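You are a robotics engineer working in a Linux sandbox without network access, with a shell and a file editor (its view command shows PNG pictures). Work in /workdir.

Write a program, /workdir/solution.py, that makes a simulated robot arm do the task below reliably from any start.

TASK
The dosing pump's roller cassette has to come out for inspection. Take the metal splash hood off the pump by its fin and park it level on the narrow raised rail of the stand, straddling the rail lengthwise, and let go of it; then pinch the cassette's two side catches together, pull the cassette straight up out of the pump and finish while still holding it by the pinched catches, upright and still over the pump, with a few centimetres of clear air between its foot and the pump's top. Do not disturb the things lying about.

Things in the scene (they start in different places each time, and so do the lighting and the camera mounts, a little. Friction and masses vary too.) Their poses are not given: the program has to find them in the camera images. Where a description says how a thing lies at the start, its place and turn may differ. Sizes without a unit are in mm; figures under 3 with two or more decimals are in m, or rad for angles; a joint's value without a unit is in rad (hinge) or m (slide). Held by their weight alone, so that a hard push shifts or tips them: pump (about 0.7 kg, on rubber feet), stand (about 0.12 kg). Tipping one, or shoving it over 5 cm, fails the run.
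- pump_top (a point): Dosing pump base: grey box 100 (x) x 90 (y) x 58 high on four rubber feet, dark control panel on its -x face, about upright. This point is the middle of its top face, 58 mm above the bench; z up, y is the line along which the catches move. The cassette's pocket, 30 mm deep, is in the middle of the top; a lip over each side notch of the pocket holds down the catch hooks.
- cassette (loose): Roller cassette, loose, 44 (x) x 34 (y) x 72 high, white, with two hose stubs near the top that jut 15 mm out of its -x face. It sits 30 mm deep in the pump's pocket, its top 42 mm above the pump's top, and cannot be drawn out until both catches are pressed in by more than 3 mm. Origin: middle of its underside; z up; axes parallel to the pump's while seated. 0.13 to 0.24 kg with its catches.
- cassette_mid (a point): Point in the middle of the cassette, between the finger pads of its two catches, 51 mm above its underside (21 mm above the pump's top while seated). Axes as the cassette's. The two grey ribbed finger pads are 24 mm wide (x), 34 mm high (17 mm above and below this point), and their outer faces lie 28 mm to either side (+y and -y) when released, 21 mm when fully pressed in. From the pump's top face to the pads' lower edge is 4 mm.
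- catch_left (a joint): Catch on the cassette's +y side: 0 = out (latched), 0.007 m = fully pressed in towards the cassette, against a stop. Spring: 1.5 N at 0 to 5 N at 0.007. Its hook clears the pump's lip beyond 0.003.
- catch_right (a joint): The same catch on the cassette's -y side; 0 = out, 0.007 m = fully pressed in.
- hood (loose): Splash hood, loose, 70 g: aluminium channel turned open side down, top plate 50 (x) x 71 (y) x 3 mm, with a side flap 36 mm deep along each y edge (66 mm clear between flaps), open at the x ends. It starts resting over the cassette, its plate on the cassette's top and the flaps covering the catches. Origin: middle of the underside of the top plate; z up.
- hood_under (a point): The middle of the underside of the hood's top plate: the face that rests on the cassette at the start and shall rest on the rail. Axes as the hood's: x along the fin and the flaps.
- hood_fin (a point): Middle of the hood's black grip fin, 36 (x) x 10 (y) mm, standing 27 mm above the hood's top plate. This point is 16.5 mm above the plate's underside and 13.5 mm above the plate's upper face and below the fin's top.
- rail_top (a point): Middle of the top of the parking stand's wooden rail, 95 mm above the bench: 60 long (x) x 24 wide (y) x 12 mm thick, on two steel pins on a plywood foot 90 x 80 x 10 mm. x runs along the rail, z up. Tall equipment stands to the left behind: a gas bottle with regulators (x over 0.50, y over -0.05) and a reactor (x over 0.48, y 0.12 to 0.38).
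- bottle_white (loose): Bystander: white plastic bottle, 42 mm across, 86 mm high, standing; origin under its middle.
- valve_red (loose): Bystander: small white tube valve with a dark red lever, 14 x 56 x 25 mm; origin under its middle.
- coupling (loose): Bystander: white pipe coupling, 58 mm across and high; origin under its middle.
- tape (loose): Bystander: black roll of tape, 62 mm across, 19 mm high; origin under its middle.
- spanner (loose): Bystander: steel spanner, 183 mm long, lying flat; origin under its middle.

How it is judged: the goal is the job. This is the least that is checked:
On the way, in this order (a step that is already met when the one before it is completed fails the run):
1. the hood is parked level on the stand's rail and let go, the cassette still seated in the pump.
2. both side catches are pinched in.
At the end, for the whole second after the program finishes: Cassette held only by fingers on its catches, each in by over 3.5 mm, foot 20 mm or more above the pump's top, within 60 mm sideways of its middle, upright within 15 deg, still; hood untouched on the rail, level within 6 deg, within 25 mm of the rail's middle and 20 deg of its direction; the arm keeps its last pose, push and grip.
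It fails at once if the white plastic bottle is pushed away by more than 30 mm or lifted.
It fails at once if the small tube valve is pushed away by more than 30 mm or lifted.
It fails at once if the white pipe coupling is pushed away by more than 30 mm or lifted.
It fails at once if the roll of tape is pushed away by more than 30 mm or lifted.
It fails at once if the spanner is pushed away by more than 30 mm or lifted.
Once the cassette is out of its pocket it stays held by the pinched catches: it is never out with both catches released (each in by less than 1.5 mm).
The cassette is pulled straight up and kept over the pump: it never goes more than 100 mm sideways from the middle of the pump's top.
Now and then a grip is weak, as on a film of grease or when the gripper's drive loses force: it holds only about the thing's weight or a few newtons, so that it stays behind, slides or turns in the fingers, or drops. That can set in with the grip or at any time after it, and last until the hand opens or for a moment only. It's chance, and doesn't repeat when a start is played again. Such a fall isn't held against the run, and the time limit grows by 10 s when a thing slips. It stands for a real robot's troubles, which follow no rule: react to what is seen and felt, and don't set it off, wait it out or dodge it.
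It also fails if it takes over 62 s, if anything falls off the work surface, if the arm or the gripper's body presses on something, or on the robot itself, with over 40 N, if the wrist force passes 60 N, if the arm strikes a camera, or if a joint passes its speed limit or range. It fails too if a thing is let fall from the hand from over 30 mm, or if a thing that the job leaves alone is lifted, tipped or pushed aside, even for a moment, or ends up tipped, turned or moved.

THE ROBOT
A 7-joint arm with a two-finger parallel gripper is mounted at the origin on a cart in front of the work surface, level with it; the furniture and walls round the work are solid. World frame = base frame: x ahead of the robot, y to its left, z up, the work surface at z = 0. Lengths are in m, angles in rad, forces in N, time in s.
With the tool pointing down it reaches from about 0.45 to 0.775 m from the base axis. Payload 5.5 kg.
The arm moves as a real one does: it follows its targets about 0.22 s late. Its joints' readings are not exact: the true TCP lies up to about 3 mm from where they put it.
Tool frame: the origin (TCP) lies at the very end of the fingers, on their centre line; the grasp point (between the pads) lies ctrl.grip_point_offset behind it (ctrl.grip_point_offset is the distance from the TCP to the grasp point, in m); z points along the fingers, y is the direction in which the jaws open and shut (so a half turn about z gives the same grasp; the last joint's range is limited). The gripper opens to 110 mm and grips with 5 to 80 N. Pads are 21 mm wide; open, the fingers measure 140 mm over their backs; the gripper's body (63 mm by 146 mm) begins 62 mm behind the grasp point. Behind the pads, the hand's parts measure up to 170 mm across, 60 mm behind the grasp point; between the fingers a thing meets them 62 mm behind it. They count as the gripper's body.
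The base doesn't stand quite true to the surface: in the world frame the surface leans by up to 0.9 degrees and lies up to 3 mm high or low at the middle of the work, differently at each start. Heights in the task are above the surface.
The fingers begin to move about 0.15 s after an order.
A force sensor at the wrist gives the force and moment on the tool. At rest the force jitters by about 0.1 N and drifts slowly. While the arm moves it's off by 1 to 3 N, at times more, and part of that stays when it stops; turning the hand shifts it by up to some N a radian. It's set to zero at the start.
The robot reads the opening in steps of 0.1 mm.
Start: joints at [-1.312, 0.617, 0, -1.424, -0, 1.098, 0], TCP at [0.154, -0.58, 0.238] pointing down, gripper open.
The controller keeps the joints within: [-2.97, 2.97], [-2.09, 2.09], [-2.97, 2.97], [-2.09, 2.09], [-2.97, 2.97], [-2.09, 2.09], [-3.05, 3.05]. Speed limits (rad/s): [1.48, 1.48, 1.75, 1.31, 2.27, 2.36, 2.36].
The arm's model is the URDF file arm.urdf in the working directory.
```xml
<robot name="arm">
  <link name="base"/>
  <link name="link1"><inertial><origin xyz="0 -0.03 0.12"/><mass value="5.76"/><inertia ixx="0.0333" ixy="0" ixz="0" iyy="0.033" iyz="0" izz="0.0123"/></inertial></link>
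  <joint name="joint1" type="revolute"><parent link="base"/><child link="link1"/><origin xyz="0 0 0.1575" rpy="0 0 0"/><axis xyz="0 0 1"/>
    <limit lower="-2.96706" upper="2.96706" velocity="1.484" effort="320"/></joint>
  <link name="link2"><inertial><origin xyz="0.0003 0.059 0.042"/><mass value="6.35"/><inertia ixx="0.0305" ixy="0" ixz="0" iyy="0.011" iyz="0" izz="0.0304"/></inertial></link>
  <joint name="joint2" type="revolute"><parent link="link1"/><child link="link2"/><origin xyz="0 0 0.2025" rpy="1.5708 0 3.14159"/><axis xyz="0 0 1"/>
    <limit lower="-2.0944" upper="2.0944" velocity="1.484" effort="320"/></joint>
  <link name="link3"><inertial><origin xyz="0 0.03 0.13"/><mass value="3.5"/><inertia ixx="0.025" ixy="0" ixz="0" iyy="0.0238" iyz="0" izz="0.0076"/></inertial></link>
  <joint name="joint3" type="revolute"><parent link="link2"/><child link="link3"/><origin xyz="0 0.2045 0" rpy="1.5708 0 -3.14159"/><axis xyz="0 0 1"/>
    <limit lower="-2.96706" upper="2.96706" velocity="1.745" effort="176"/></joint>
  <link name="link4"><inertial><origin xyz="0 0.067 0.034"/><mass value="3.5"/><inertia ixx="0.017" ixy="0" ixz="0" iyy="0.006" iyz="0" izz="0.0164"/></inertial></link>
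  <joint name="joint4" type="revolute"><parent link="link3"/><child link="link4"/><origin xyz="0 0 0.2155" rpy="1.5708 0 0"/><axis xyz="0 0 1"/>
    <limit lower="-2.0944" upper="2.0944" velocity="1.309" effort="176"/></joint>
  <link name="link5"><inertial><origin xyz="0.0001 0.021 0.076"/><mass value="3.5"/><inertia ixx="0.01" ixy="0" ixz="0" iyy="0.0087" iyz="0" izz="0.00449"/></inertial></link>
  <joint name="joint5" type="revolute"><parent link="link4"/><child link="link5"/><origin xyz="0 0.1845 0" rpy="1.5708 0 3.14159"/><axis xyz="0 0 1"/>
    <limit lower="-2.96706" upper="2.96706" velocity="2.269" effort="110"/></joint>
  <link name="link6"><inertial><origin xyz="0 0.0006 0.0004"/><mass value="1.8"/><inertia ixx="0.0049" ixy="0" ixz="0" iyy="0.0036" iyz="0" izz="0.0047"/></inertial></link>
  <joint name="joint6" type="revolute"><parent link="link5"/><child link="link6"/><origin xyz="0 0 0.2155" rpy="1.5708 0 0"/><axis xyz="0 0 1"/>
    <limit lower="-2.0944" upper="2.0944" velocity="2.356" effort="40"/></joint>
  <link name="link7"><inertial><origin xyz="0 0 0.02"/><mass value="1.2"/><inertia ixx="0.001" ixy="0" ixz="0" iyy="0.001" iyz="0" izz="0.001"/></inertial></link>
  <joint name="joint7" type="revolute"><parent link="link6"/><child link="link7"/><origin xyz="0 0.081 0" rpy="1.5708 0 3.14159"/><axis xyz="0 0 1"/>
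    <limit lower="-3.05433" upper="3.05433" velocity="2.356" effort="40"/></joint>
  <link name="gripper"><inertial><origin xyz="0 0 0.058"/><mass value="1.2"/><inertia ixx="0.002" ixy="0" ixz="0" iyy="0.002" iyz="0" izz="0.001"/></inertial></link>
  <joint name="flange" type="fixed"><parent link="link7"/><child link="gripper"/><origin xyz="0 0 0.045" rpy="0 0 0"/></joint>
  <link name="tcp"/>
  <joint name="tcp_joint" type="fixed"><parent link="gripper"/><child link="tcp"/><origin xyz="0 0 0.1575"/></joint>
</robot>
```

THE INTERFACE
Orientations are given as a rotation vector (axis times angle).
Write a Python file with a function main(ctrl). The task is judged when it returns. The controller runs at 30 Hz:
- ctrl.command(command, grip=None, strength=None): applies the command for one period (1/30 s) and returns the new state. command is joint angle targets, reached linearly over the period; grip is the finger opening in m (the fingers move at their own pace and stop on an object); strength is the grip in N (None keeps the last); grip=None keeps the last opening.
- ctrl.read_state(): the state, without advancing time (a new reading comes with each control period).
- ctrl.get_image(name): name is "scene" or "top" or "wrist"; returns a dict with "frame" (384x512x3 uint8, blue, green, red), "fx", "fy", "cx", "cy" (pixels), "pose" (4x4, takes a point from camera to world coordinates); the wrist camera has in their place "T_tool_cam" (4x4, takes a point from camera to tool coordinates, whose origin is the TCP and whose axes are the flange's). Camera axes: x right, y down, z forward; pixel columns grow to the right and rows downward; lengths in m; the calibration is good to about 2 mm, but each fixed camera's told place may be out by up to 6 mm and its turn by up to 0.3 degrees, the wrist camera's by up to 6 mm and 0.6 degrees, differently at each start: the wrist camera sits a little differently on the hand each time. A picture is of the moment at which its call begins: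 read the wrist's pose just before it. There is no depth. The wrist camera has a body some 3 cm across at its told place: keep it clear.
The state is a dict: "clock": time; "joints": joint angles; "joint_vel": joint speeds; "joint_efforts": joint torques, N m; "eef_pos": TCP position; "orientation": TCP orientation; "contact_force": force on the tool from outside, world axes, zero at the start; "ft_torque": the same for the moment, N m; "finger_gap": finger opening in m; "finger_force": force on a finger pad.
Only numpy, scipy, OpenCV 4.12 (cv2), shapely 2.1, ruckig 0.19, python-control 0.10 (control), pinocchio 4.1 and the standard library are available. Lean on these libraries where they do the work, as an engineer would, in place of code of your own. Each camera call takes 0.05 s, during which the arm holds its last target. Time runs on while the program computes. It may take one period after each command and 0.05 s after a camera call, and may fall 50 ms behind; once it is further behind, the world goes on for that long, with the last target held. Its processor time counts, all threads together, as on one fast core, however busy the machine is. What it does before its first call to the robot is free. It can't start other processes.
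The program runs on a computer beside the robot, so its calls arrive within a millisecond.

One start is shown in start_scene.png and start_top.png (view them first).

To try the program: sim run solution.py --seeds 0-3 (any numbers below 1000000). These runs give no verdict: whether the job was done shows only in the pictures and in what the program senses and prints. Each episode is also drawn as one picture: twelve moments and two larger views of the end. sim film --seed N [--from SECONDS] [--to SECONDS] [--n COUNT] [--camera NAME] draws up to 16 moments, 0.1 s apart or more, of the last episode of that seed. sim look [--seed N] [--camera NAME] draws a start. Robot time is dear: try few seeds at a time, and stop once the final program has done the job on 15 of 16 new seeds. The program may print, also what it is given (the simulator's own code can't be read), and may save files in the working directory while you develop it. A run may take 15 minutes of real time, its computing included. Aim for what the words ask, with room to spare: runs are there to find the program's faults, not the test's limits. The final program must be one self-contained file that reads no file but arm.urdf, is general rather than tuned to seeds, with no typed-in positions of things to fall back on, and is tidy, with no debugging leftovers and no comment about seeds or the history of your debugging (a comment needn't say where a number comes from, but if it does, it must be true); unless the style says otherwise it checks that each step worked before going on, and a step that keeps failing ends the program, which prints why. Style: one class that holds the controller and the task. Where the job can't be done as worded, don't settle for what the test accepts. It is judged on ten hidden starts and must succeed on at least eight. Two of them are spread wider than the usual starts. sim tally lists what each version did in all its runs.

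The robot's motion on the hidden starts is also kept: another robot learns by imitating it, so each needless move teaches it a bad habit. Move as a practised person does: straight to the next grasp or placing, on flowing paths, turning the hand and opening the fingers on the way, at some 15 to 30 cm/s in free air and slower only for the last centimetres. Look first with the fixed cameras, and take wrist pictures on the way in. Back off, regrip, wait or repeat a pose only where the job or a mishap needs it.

View /workdir/start_scene.png

View /workdir/start_top.png

```bash
cd /workdir; ls -la; sim --help; nproc; python3 -V
```

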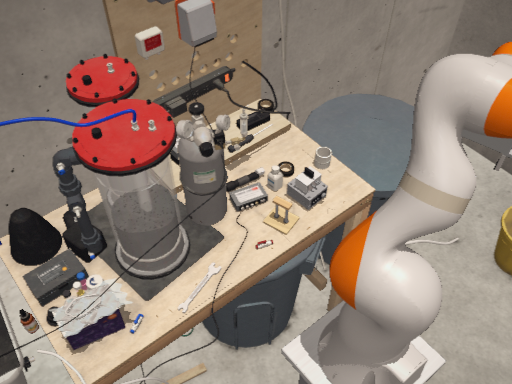

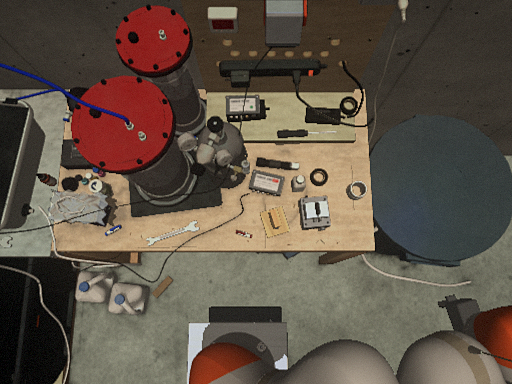

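```text
total 648
drwxr-xr-x  3 agent agent   4096 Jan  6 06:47 .
drwxr-xr-x 23 root  root    4096 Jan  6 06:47 ..
-rw-r--r--  1 agent agent   3287 Jan  1  1970 arm.urdf
drwxr-xr-x  2 agent agent   4096 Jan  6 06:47 pics
-rw-r--r--  1 agent agent 279853 Jan  1  1970 start_scene.png
-rw-r--r--  1 agent agent 364061 Jan  1  1970 start_top.png
usage: sim [-h] {run,look,film,tally} ...

positional arguments:
  {run,look,film,tally}

options:
  -h, --help            show this help message and exit
4
Python 3.13.15
```

```bash
cd /workdir; for c in run look film tally; do sim $c -h; done; ls pics; sim look --seed 1; sim look --seed 1 --camera wrist; ls pics
```

```text
usage: sim run [-h] [--seeds SEEDS] [--film] program

positional arguments:
  program

options:
  -h, --help     show this help message and exit
  --seeds SEEDS
  --film
usage: sim look [-h] [--seed SEED] [--camera CAMERA]

options:
  -h, --help       show this help message and exit
  --seed SEED
  --camera CAMERA
usage: sim film [-h] [--seed SEED] [--from START] [--to STOP] [--n N]
                [--camera CAMERA]

options:
  -h, --help       show this help message and exit
  --seed SEED
  --from START
  --to STOP
  --n N
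  --camera CAMERA
usage: sim tally [-h] [program]

positional arguments:
  program

options:
  -h, --help  show this help message and exit
picture: /workdir/pics/look_1.png
picture: /workdir/pics/look_2.png
look_1.png
look_2.png
```

View /workdir/pics/look_1.png

View /workdir/pics/look_2.png

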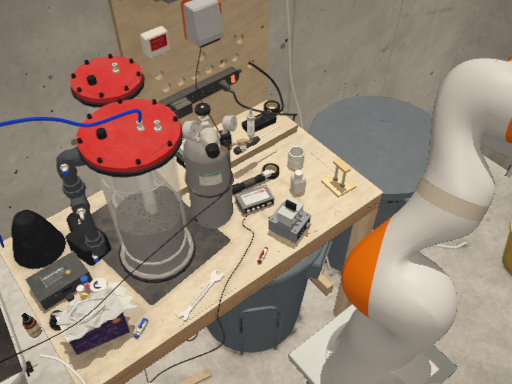

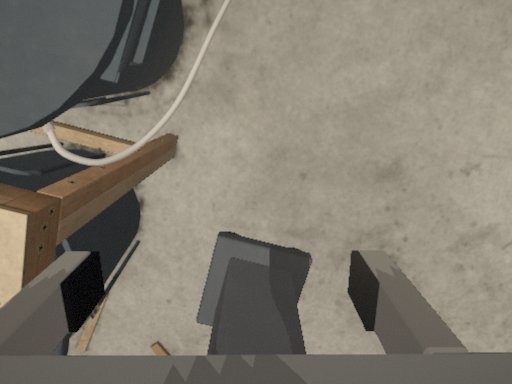

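```bash
cd /workdir; mkdir -p data; cat > grab.py <<'E'
import pickle, numpy as np, os, glob
def main(ctrl):
    d={n:ctrl.get_image(n) for n in ("scene","top","wrist")}
    d['state']=ctrl.read_state()
    k=len(glob.glob('data/g_*.pkl'))
    np.set_printoptions(precision=4,suppress=True)
    h=int(abs(d['top']['frame'].astype(int).sum()))
    pickle.dump(d,open(f'data/g_{h}.pkl','wb'))
    print(h, ctrl.grip_point_offset, [a for a in dir(ctrl) if not a.startswith('_')])
    for n in ("scene","top","wrist"):
        print(n,{k:v for k,v in d[n].items() if k!='frame'})
    print(d['state'])
E
sim run grab.py --seeds 0-1; ls data
```

```text
seed 0: ran (1.45 s)
  peaks (forces smoothed over 0.04 s; joint_speed as a share of its limit): {'wrist_N': 0.03, 'joint_speed': 0.0}
  printed:
    57196561 0.0125 ['Unreachable', 'command', 'get_image', 'grip_point_offset', 'read_state']
    scene {'fx': 526.1544887711376, 'fy': 526.1544887711376, 'cx': 254.80298375689134, 'cy': 195.3940246892306, 'pose': array([[-0.6556, -0.5643,  0.5018, -0.2768],
           [-0.7547,  0.5112, -0.4111,  0.5652],
           [-0.0246, -0.6483, -0.761 ,  1.3138],
           [ 0.    ,  0.    ,  0.    ,  1.    ]])}
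    top {'fx': 414.51281947065286, 'fy': 414.51281947065286, 'cx': 259.28466821566525, 'cy': 192.84767668941444, 'pose': array([[-0.0043, -0.9775,  0.2107,  0.2872],
           [-1.    ,  0.0057,  0.0062, -0.0736],
           [-0.0072, -0.2107, -0.9775,  1.3828],
           [ 0.    ,  0.    ,  0.    ,  1.    ]])}
    wrist {'fx': 343.8791690607427, 'fy': 343.8791690607427, 'cx': 251.92182514568015, 'cy': 194.87132750647086, 'T_tool_cam': array([[ 0.0001,  0.9559,  0.2936, -0.0765],
           [-1.    , -0.    ,  0.0003, -0.0069],
           [ 0.0003, -0.2936,  0.9559, -0.1364],
           [ 0.    ,  0.    ,  0.    ,  1.    ]])}
    {'clock': 0.15, 'joints': array([-1.312 ,  0.6173, -0.    , -1.4244, -0.    ,  1.0983,  0.    ]), 'joint_vel': array([-0.0016, -0.0009, -0.    , -0.0011,  0.0005, -0.0011,  0.0007]), 'joint_efforts': array([ -0.1005, -59.9444,  -0.4985,  24.9076,  -0.6271,  -0.0309,
             0.007 ]), 'eef_pos': array([ 0.1536, -0.58  ,  0.2375]), 'orientation': array([ 1.9155,  2.4885, -0.0015]), 'contact_force': array([-0.002 ,  0.0547, -0.0196]), 'ft_torque': array([-0.0042, -0.0123,  0.005 ]), 'finger_force': 0.0, 'finger_gap': 0.11055000000000001}
seed 1: ran (1.45 s)
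  peaks (forces smoothed over 0.04 s; joint_speed as a share of its limit): {'wrist_N': 0.05, 'joint_speed': 0.0}
  printed:
    53522750 0.0125 ['Unreachable', 'command', 'get_image', 'grip_point_offset', 'read_state']
    scene {'fx': 526.1544887711376, 'fy': 526.1544887711376, 'cx': 254.80298375689134, 'cy': 195.3940246892306, 'pose': array([[-0.6217, -0.5969,  0.5072, -0.2446],
           [-0.7833,  0.4706, -0.4063,  0.5956],
           [ 0.0038, -0.6498, -0.7601,  1.3175],
           [ 0.    ,  0.    ,  0.    ,  1.    ]])}
    top {'fx': 414.51281947065286, 'fy': 414.51281947065286, 'cx': 259.28466821566525, 'cy': 192.84767668941444, 'pose': array([[-0.0189, -0.9844,  0.1748,  0.3037],
           [-0.9998,  0.0179, -0.0075, -0.0716],
           [ 0.0043, -0.1749, -0.9846,  1.3786],
           [ 0.    ,  0.    ,  0.    ,  1.    ]])}
    wrist {'fx': 343.8791690607427, 'fy': 343.8791690607427, 'cx': 251.92182514568015, 'cy': 194.87132750647086, 'T_tool_cam': array([[ 0.0001,  0.9559,  0.2936, -0.0765],
           [-1.    , -0.    ,  0.0003, -0.0069],
           [ 0.0003, -0.2936,  0.9559, -0.1364],
           [ 0.    ,  0.    ,  0.    ,  1.    ]])}
    {'clock': 0.15, 'joints': array([-1.312 ,  0.6173, -0.    , -1.4244, -0.    ,  1.0983,  0.    ]), 'joint_vel': array([-0.0008, -0.0001,  0.0004,  0.0012, -0.0009,  0.0015,  0.0002]), 'joint_efforts': array([  0.7587, -60.13  ,  -0.0898,  24.8343,  -0.5865,  -0.0252,
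            -0.0019]), 'eef_pos': array([ 0.1536, -0.58  ,  0.2375]), 'orientation': array([ 1.9155,  2.4885, -0.0015]), 'contact_force': array([0.0297, 0.0037, 0.0381]), 'ft_torque': array([-0.0056,  0.0038, -0.0052]), 'finger_force': 0.0, 'finger_gap': 0.11055000000000001}
2 run
g_53522750.pkl
g_57196561.pkl
```

```bash
cd /workdir; rm data/*; cat > grab.py <<'E'
import pickle
def main(ctrl):
    d={n:ctrl.get_image(n) for n in ("scene","top","wrist")}
    d['state']=ctrl.read_state()
    h=int(abs(d['top']['frame'].astype(int).sum()))
    pickle.dump(d,open(f'data/g_{h}.pkl','wb'))
    print("ID",h)
E
sim run grab.py --seeds 0-23 > grab.log; python3 - <<'E'
import re,os
t=open('grab.log').read()
for s,h in re.findall(r'seed (\d+):.*?ID (\d+)',t,re.S): os.rename(f'data/g_{h}.pkl',f'data/start_{s}.pkl')
E
cat > rect.py <<'E'
import pickle,cv2,numpy as np,sys
def rect(c,z=0.05,res=0.001):
    xs=np.arange(0.72,0.36,-res); ys=np.arange(0.05,-0.50,-res)
    X,Y=np.meshgrid(xs,ys,indexing='ij')
    P=np.stack([X,Y,0*X+z],-1)
    T=c['pose'];p=(P-T[:3,3])@T[:3,:3]
    return cv2.remap(c['frame'],(p[...,0]/p[...,2]*c['fx']+c['cx']).astype('f'),(p[...,1]/p[...,2]*c['fy']+c['cy']).astype('f'),cv2.INTER_CUBIC)
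if __name__=='__main__':
  for k in range(2):
    ims=[rect(pickle.load(open(f'data/start_{s}.pkl','rb'))['top']) for s in range(12*k,12*k+12)]
    cv2.imwrite(f'm{k}.png',np.vstack([np.hstack(ims[i:i+3]) for i in range(0,12,3)]))
E
python3 rect.py
```

View /workdir/m0.png

View /workdir/m1.png

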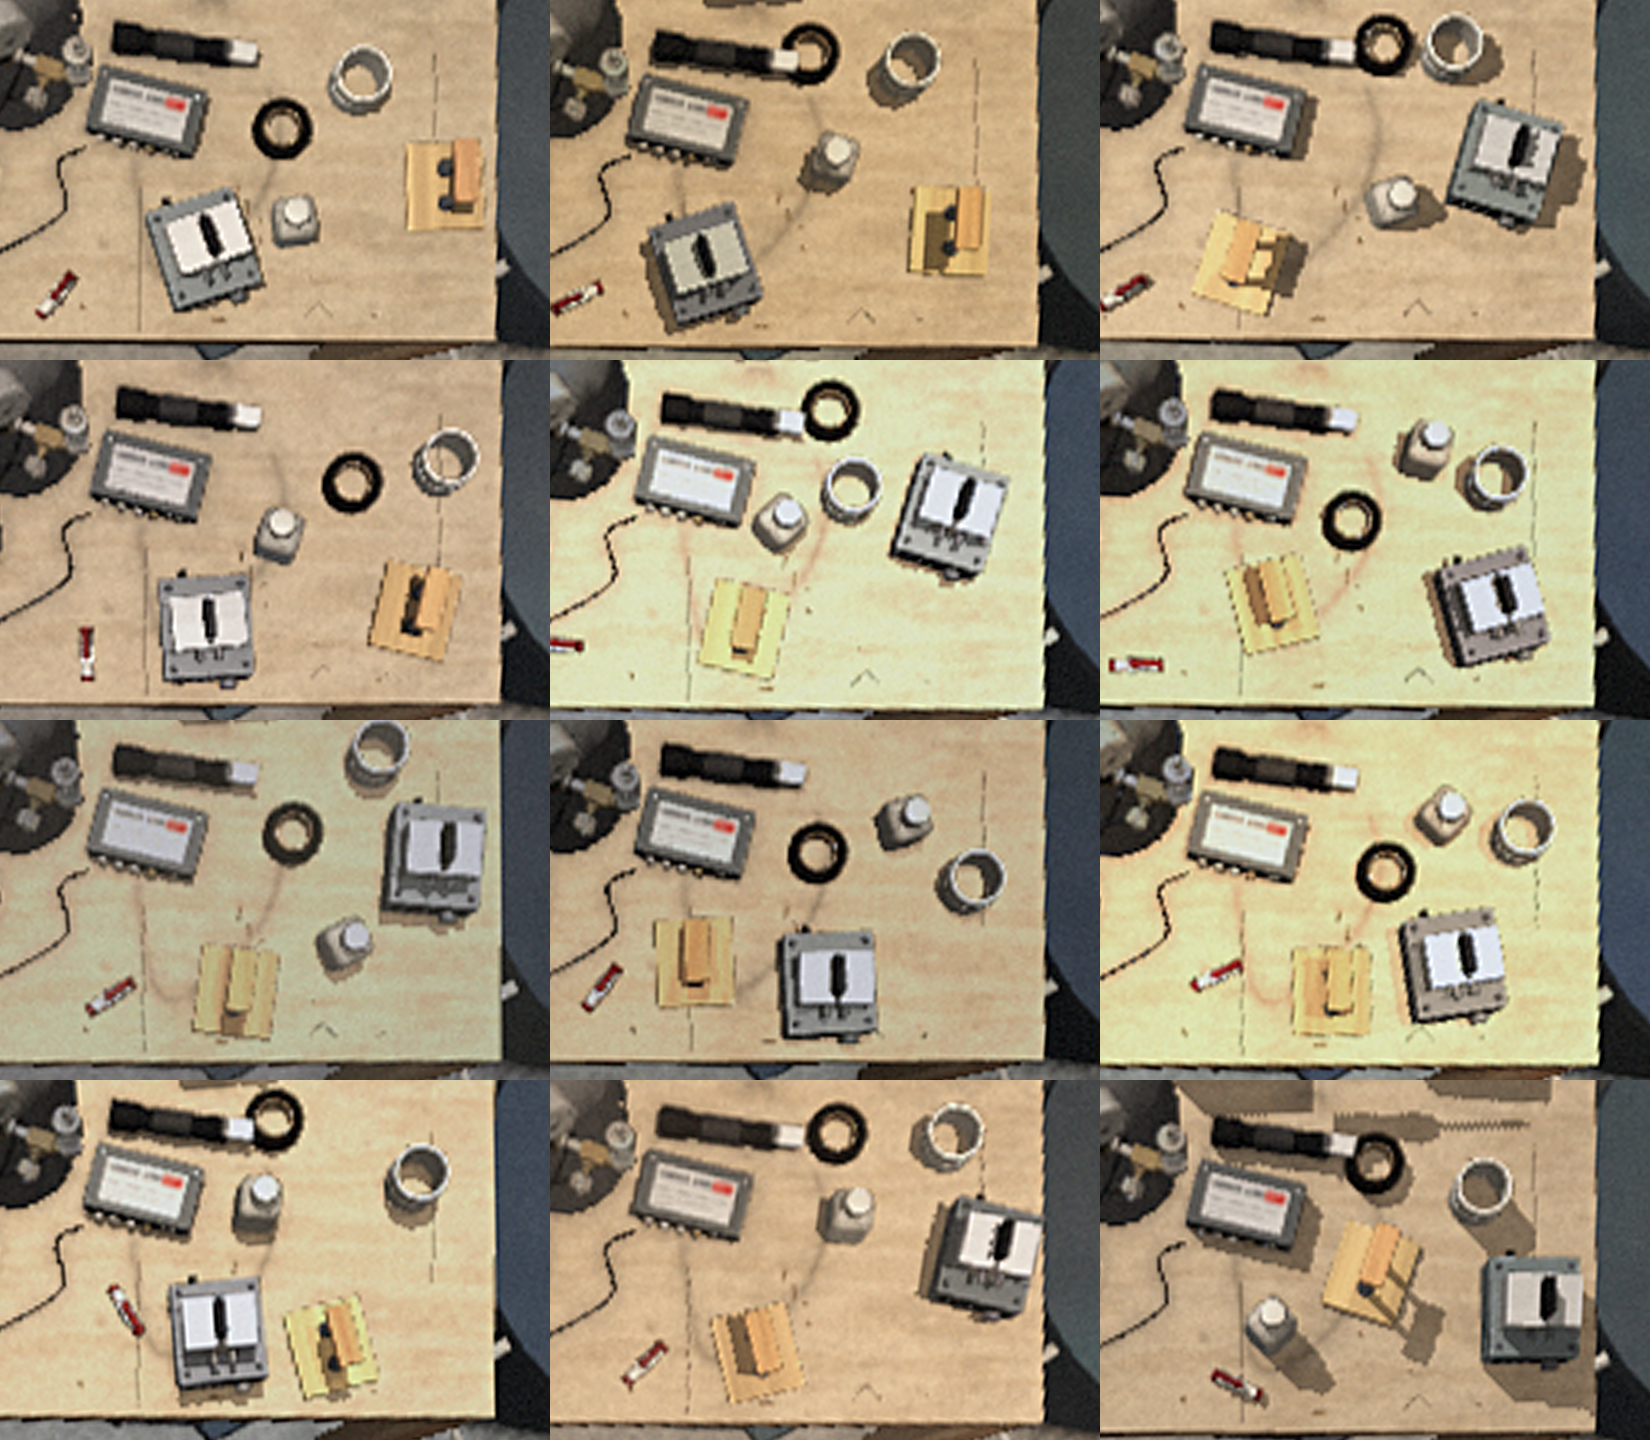

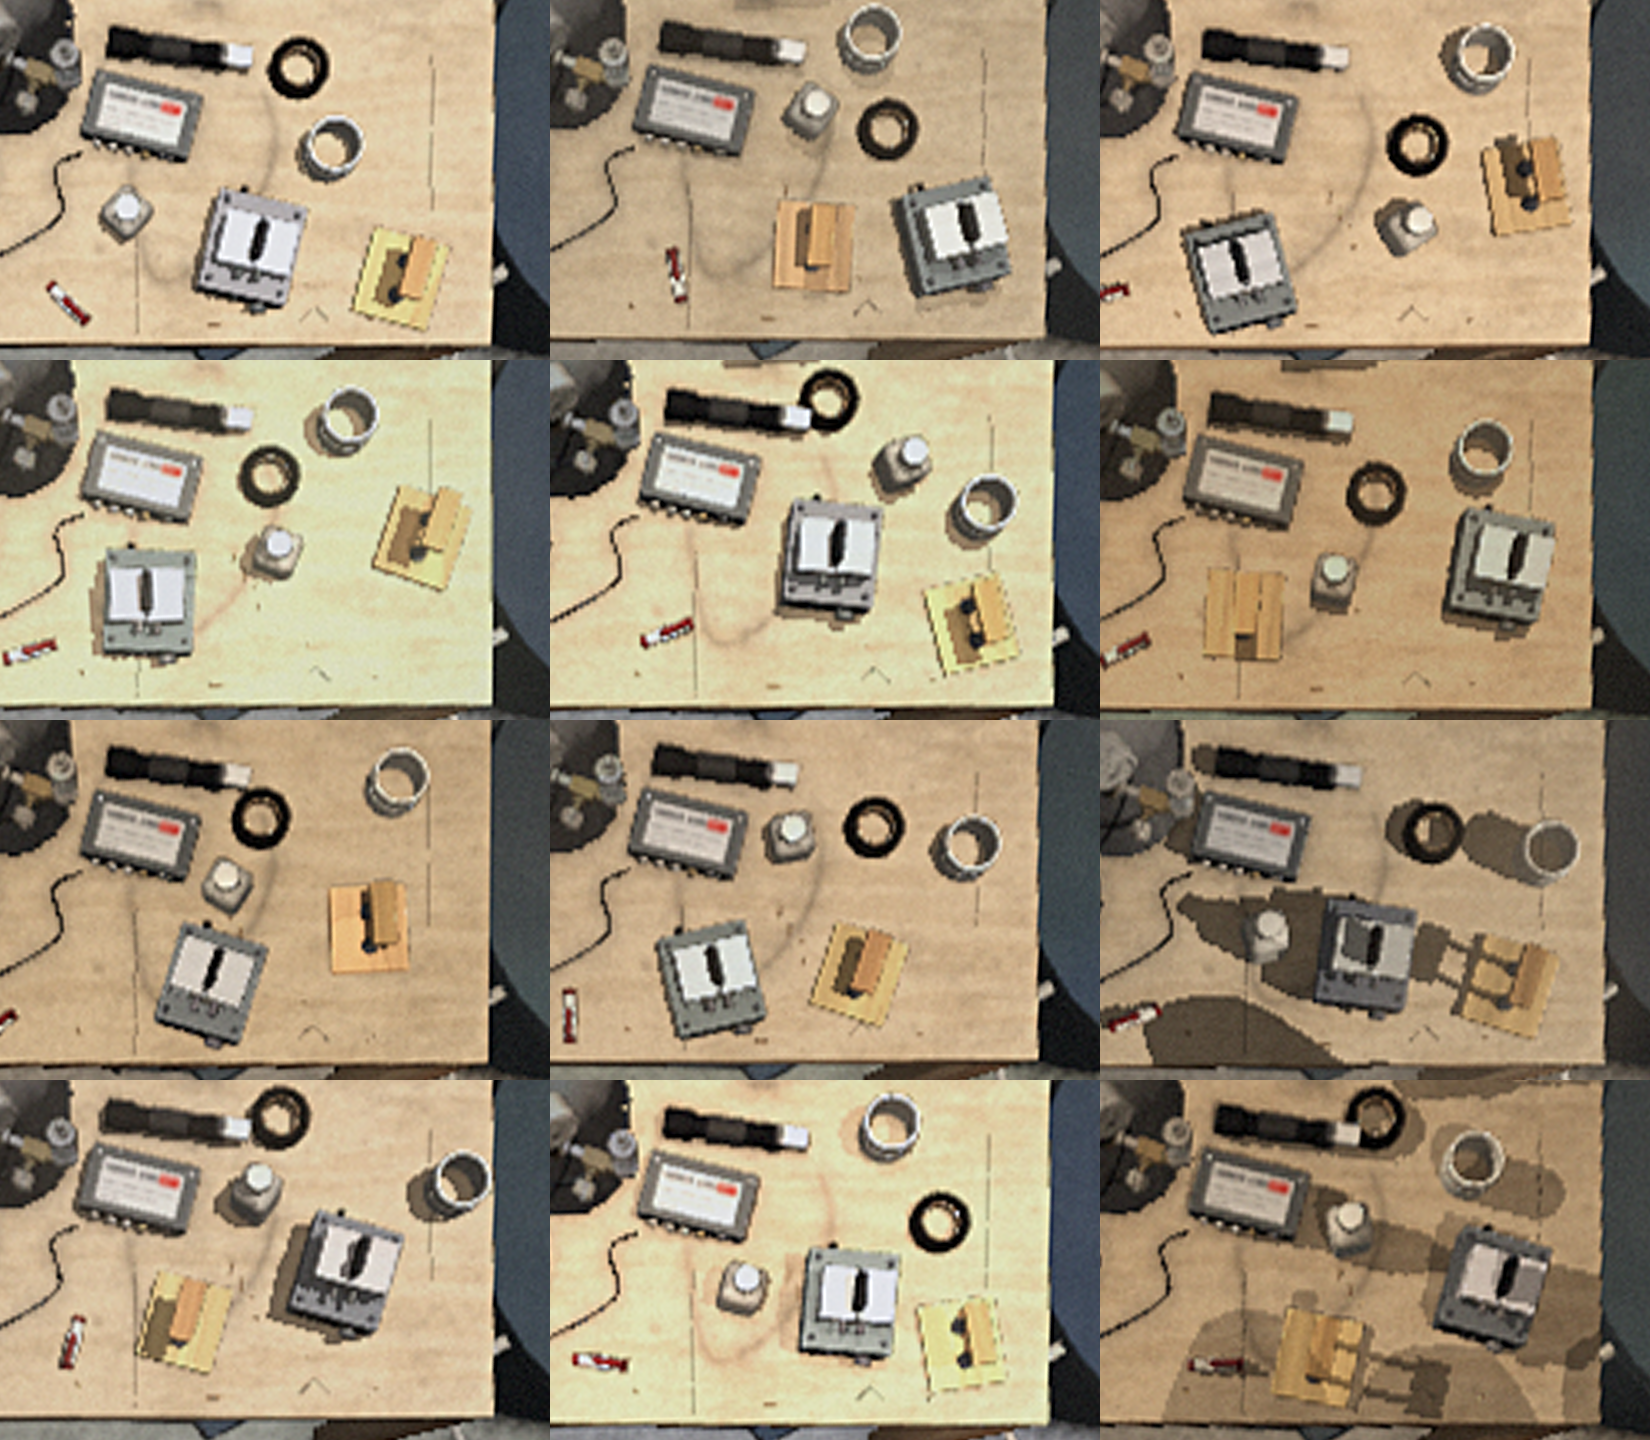

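```bash
cd /workdir; python3 - <<'E'
import pickle,cv2,numpy as np
rows=[]
for s in (0,4,11,20):
    d=pickle.load(open(f'data/start_{s}.pkl','rb'));r=[]
    for n in('scene','top'):
        c=d[n];T=c['pose'];p=(np.array([.53,-.22,.05])-T[:3,3])@T[:3,:3]
        u,v=int(p[0]/p[2]*c['fx']+c['cx']),int(p[1]/p[2]*c['fy']+c['cy'])
        r.append(cv2.resize(c['frame'][v-40:v+40,u-75:u+75],None,fx=5,fy=5,interpolation=cv2.INTER_CUBIC))
    rows.append(np.hstack(r))
cv2.imwrite('m0.png',np.vstack(rows))
E
```

View /workdir/m0.png

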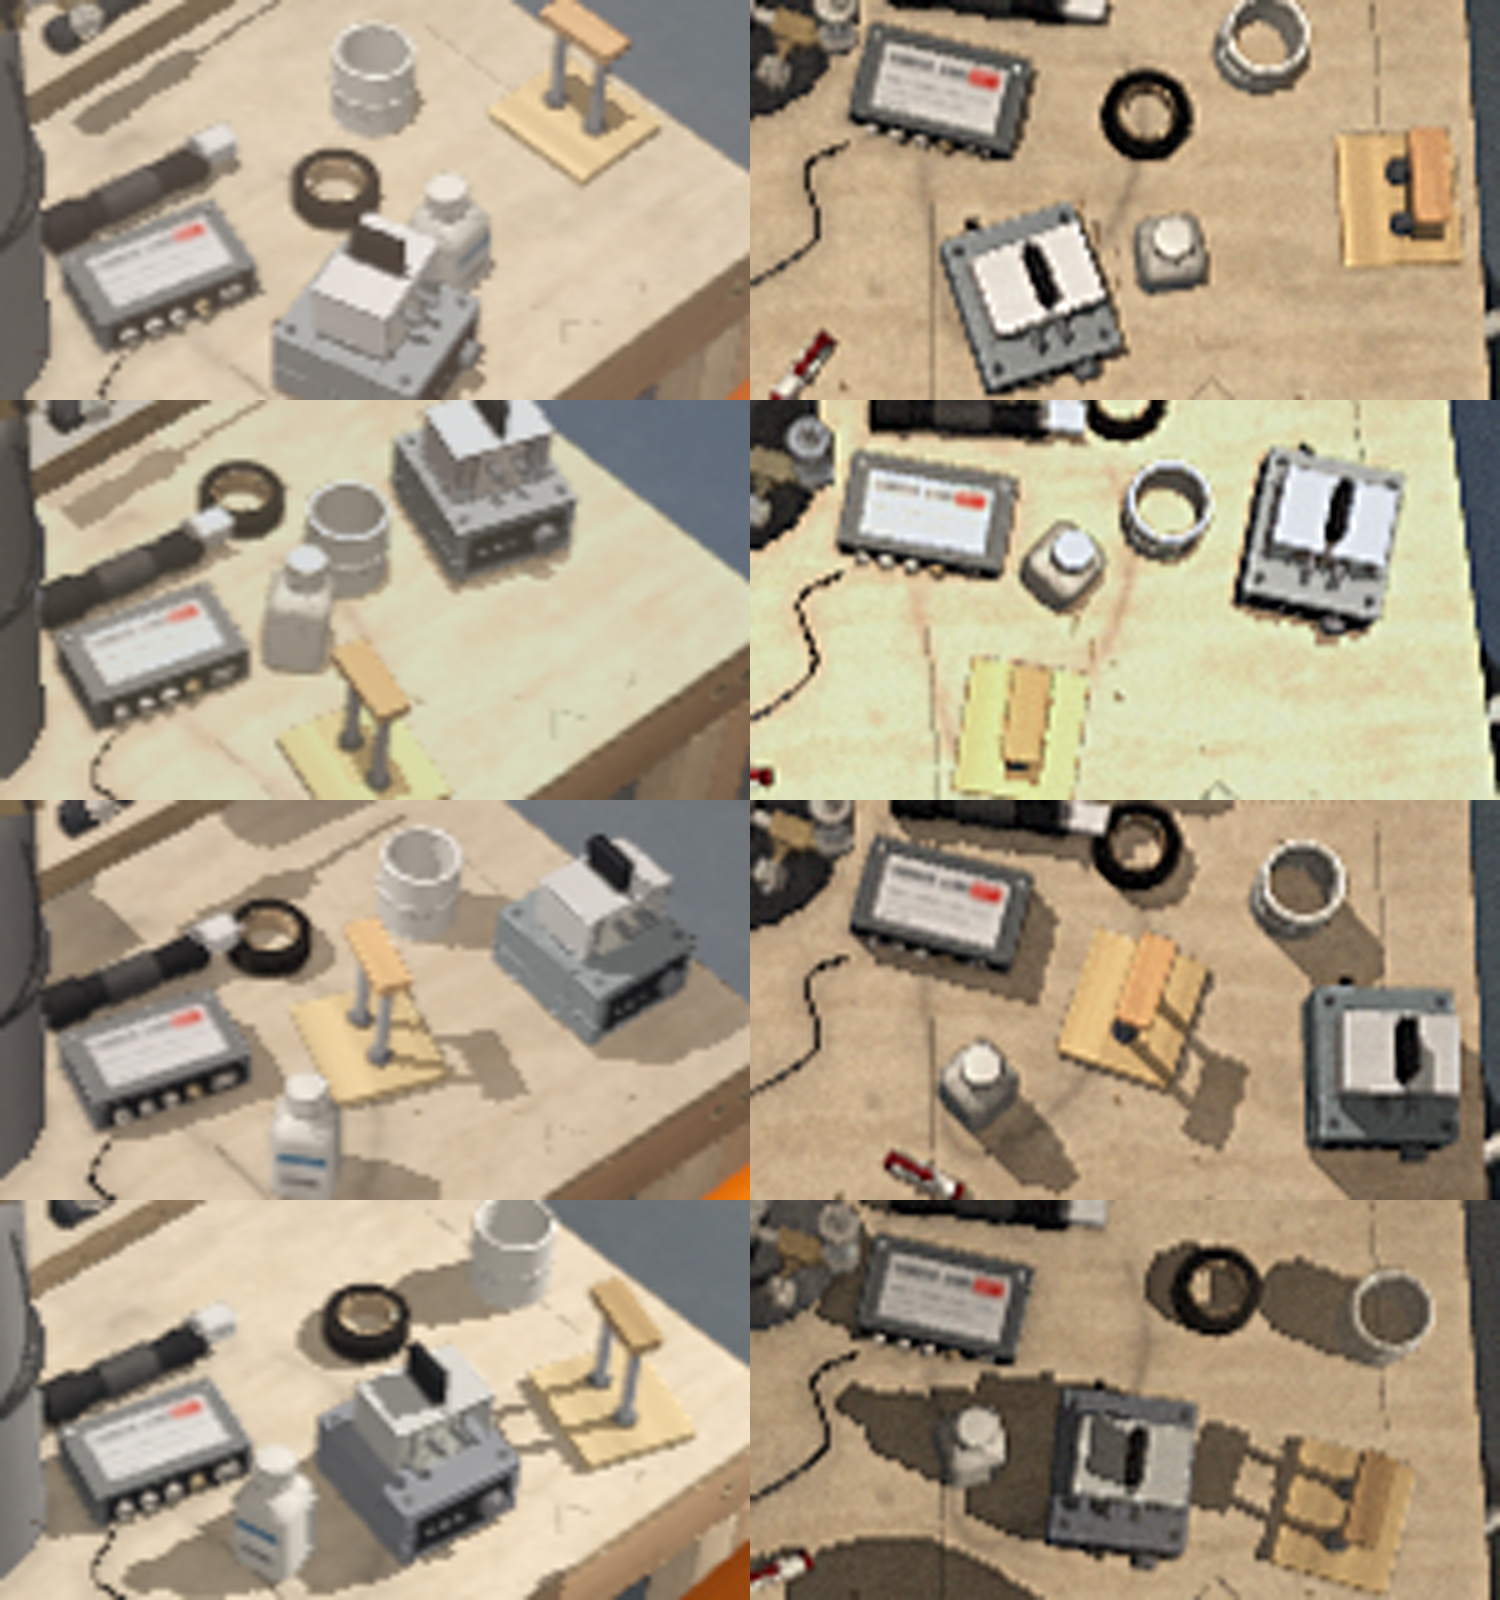

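```bash
cd /workdir; python3 - <<'E'
import pickle,cv2,numpy as np
rows=[]
for s in (0,4,11,20):
    d=pickle.load(open(f'data/start_{s}.pkl','rb'));c=d['wrist']
    im=cv2.resize(c['frame'],None,fx=3,fy=3,interpolation=cv2.INTER_CUBIC)
    im=(255*(im/255.)**0.7).astype('u1')
    T=c['T_tool_cam'];g=d['state']['finger_gap']/2
    for sy in(-1,1):
      for x in(-.0105,.0105):
        for y,z in((g,0),(g,-.025),(g+.015,0)):
            p=(np.array([x,sy*y,z])-T[:3,3])@T[:3,:3]
            u,v=p[0]/p[2]*c['fx']+c['cx'],p[1]/p[2]*c['fy']+c['cy']
            cv2.circle(im,(int(3*u+1),int(3*v+1)),3,(0,0,255),-1)
    rows.append(im[700:])
cv2.imwrite('m0.png',np.vstack(rows))
E
```

View /workdir/m0.png

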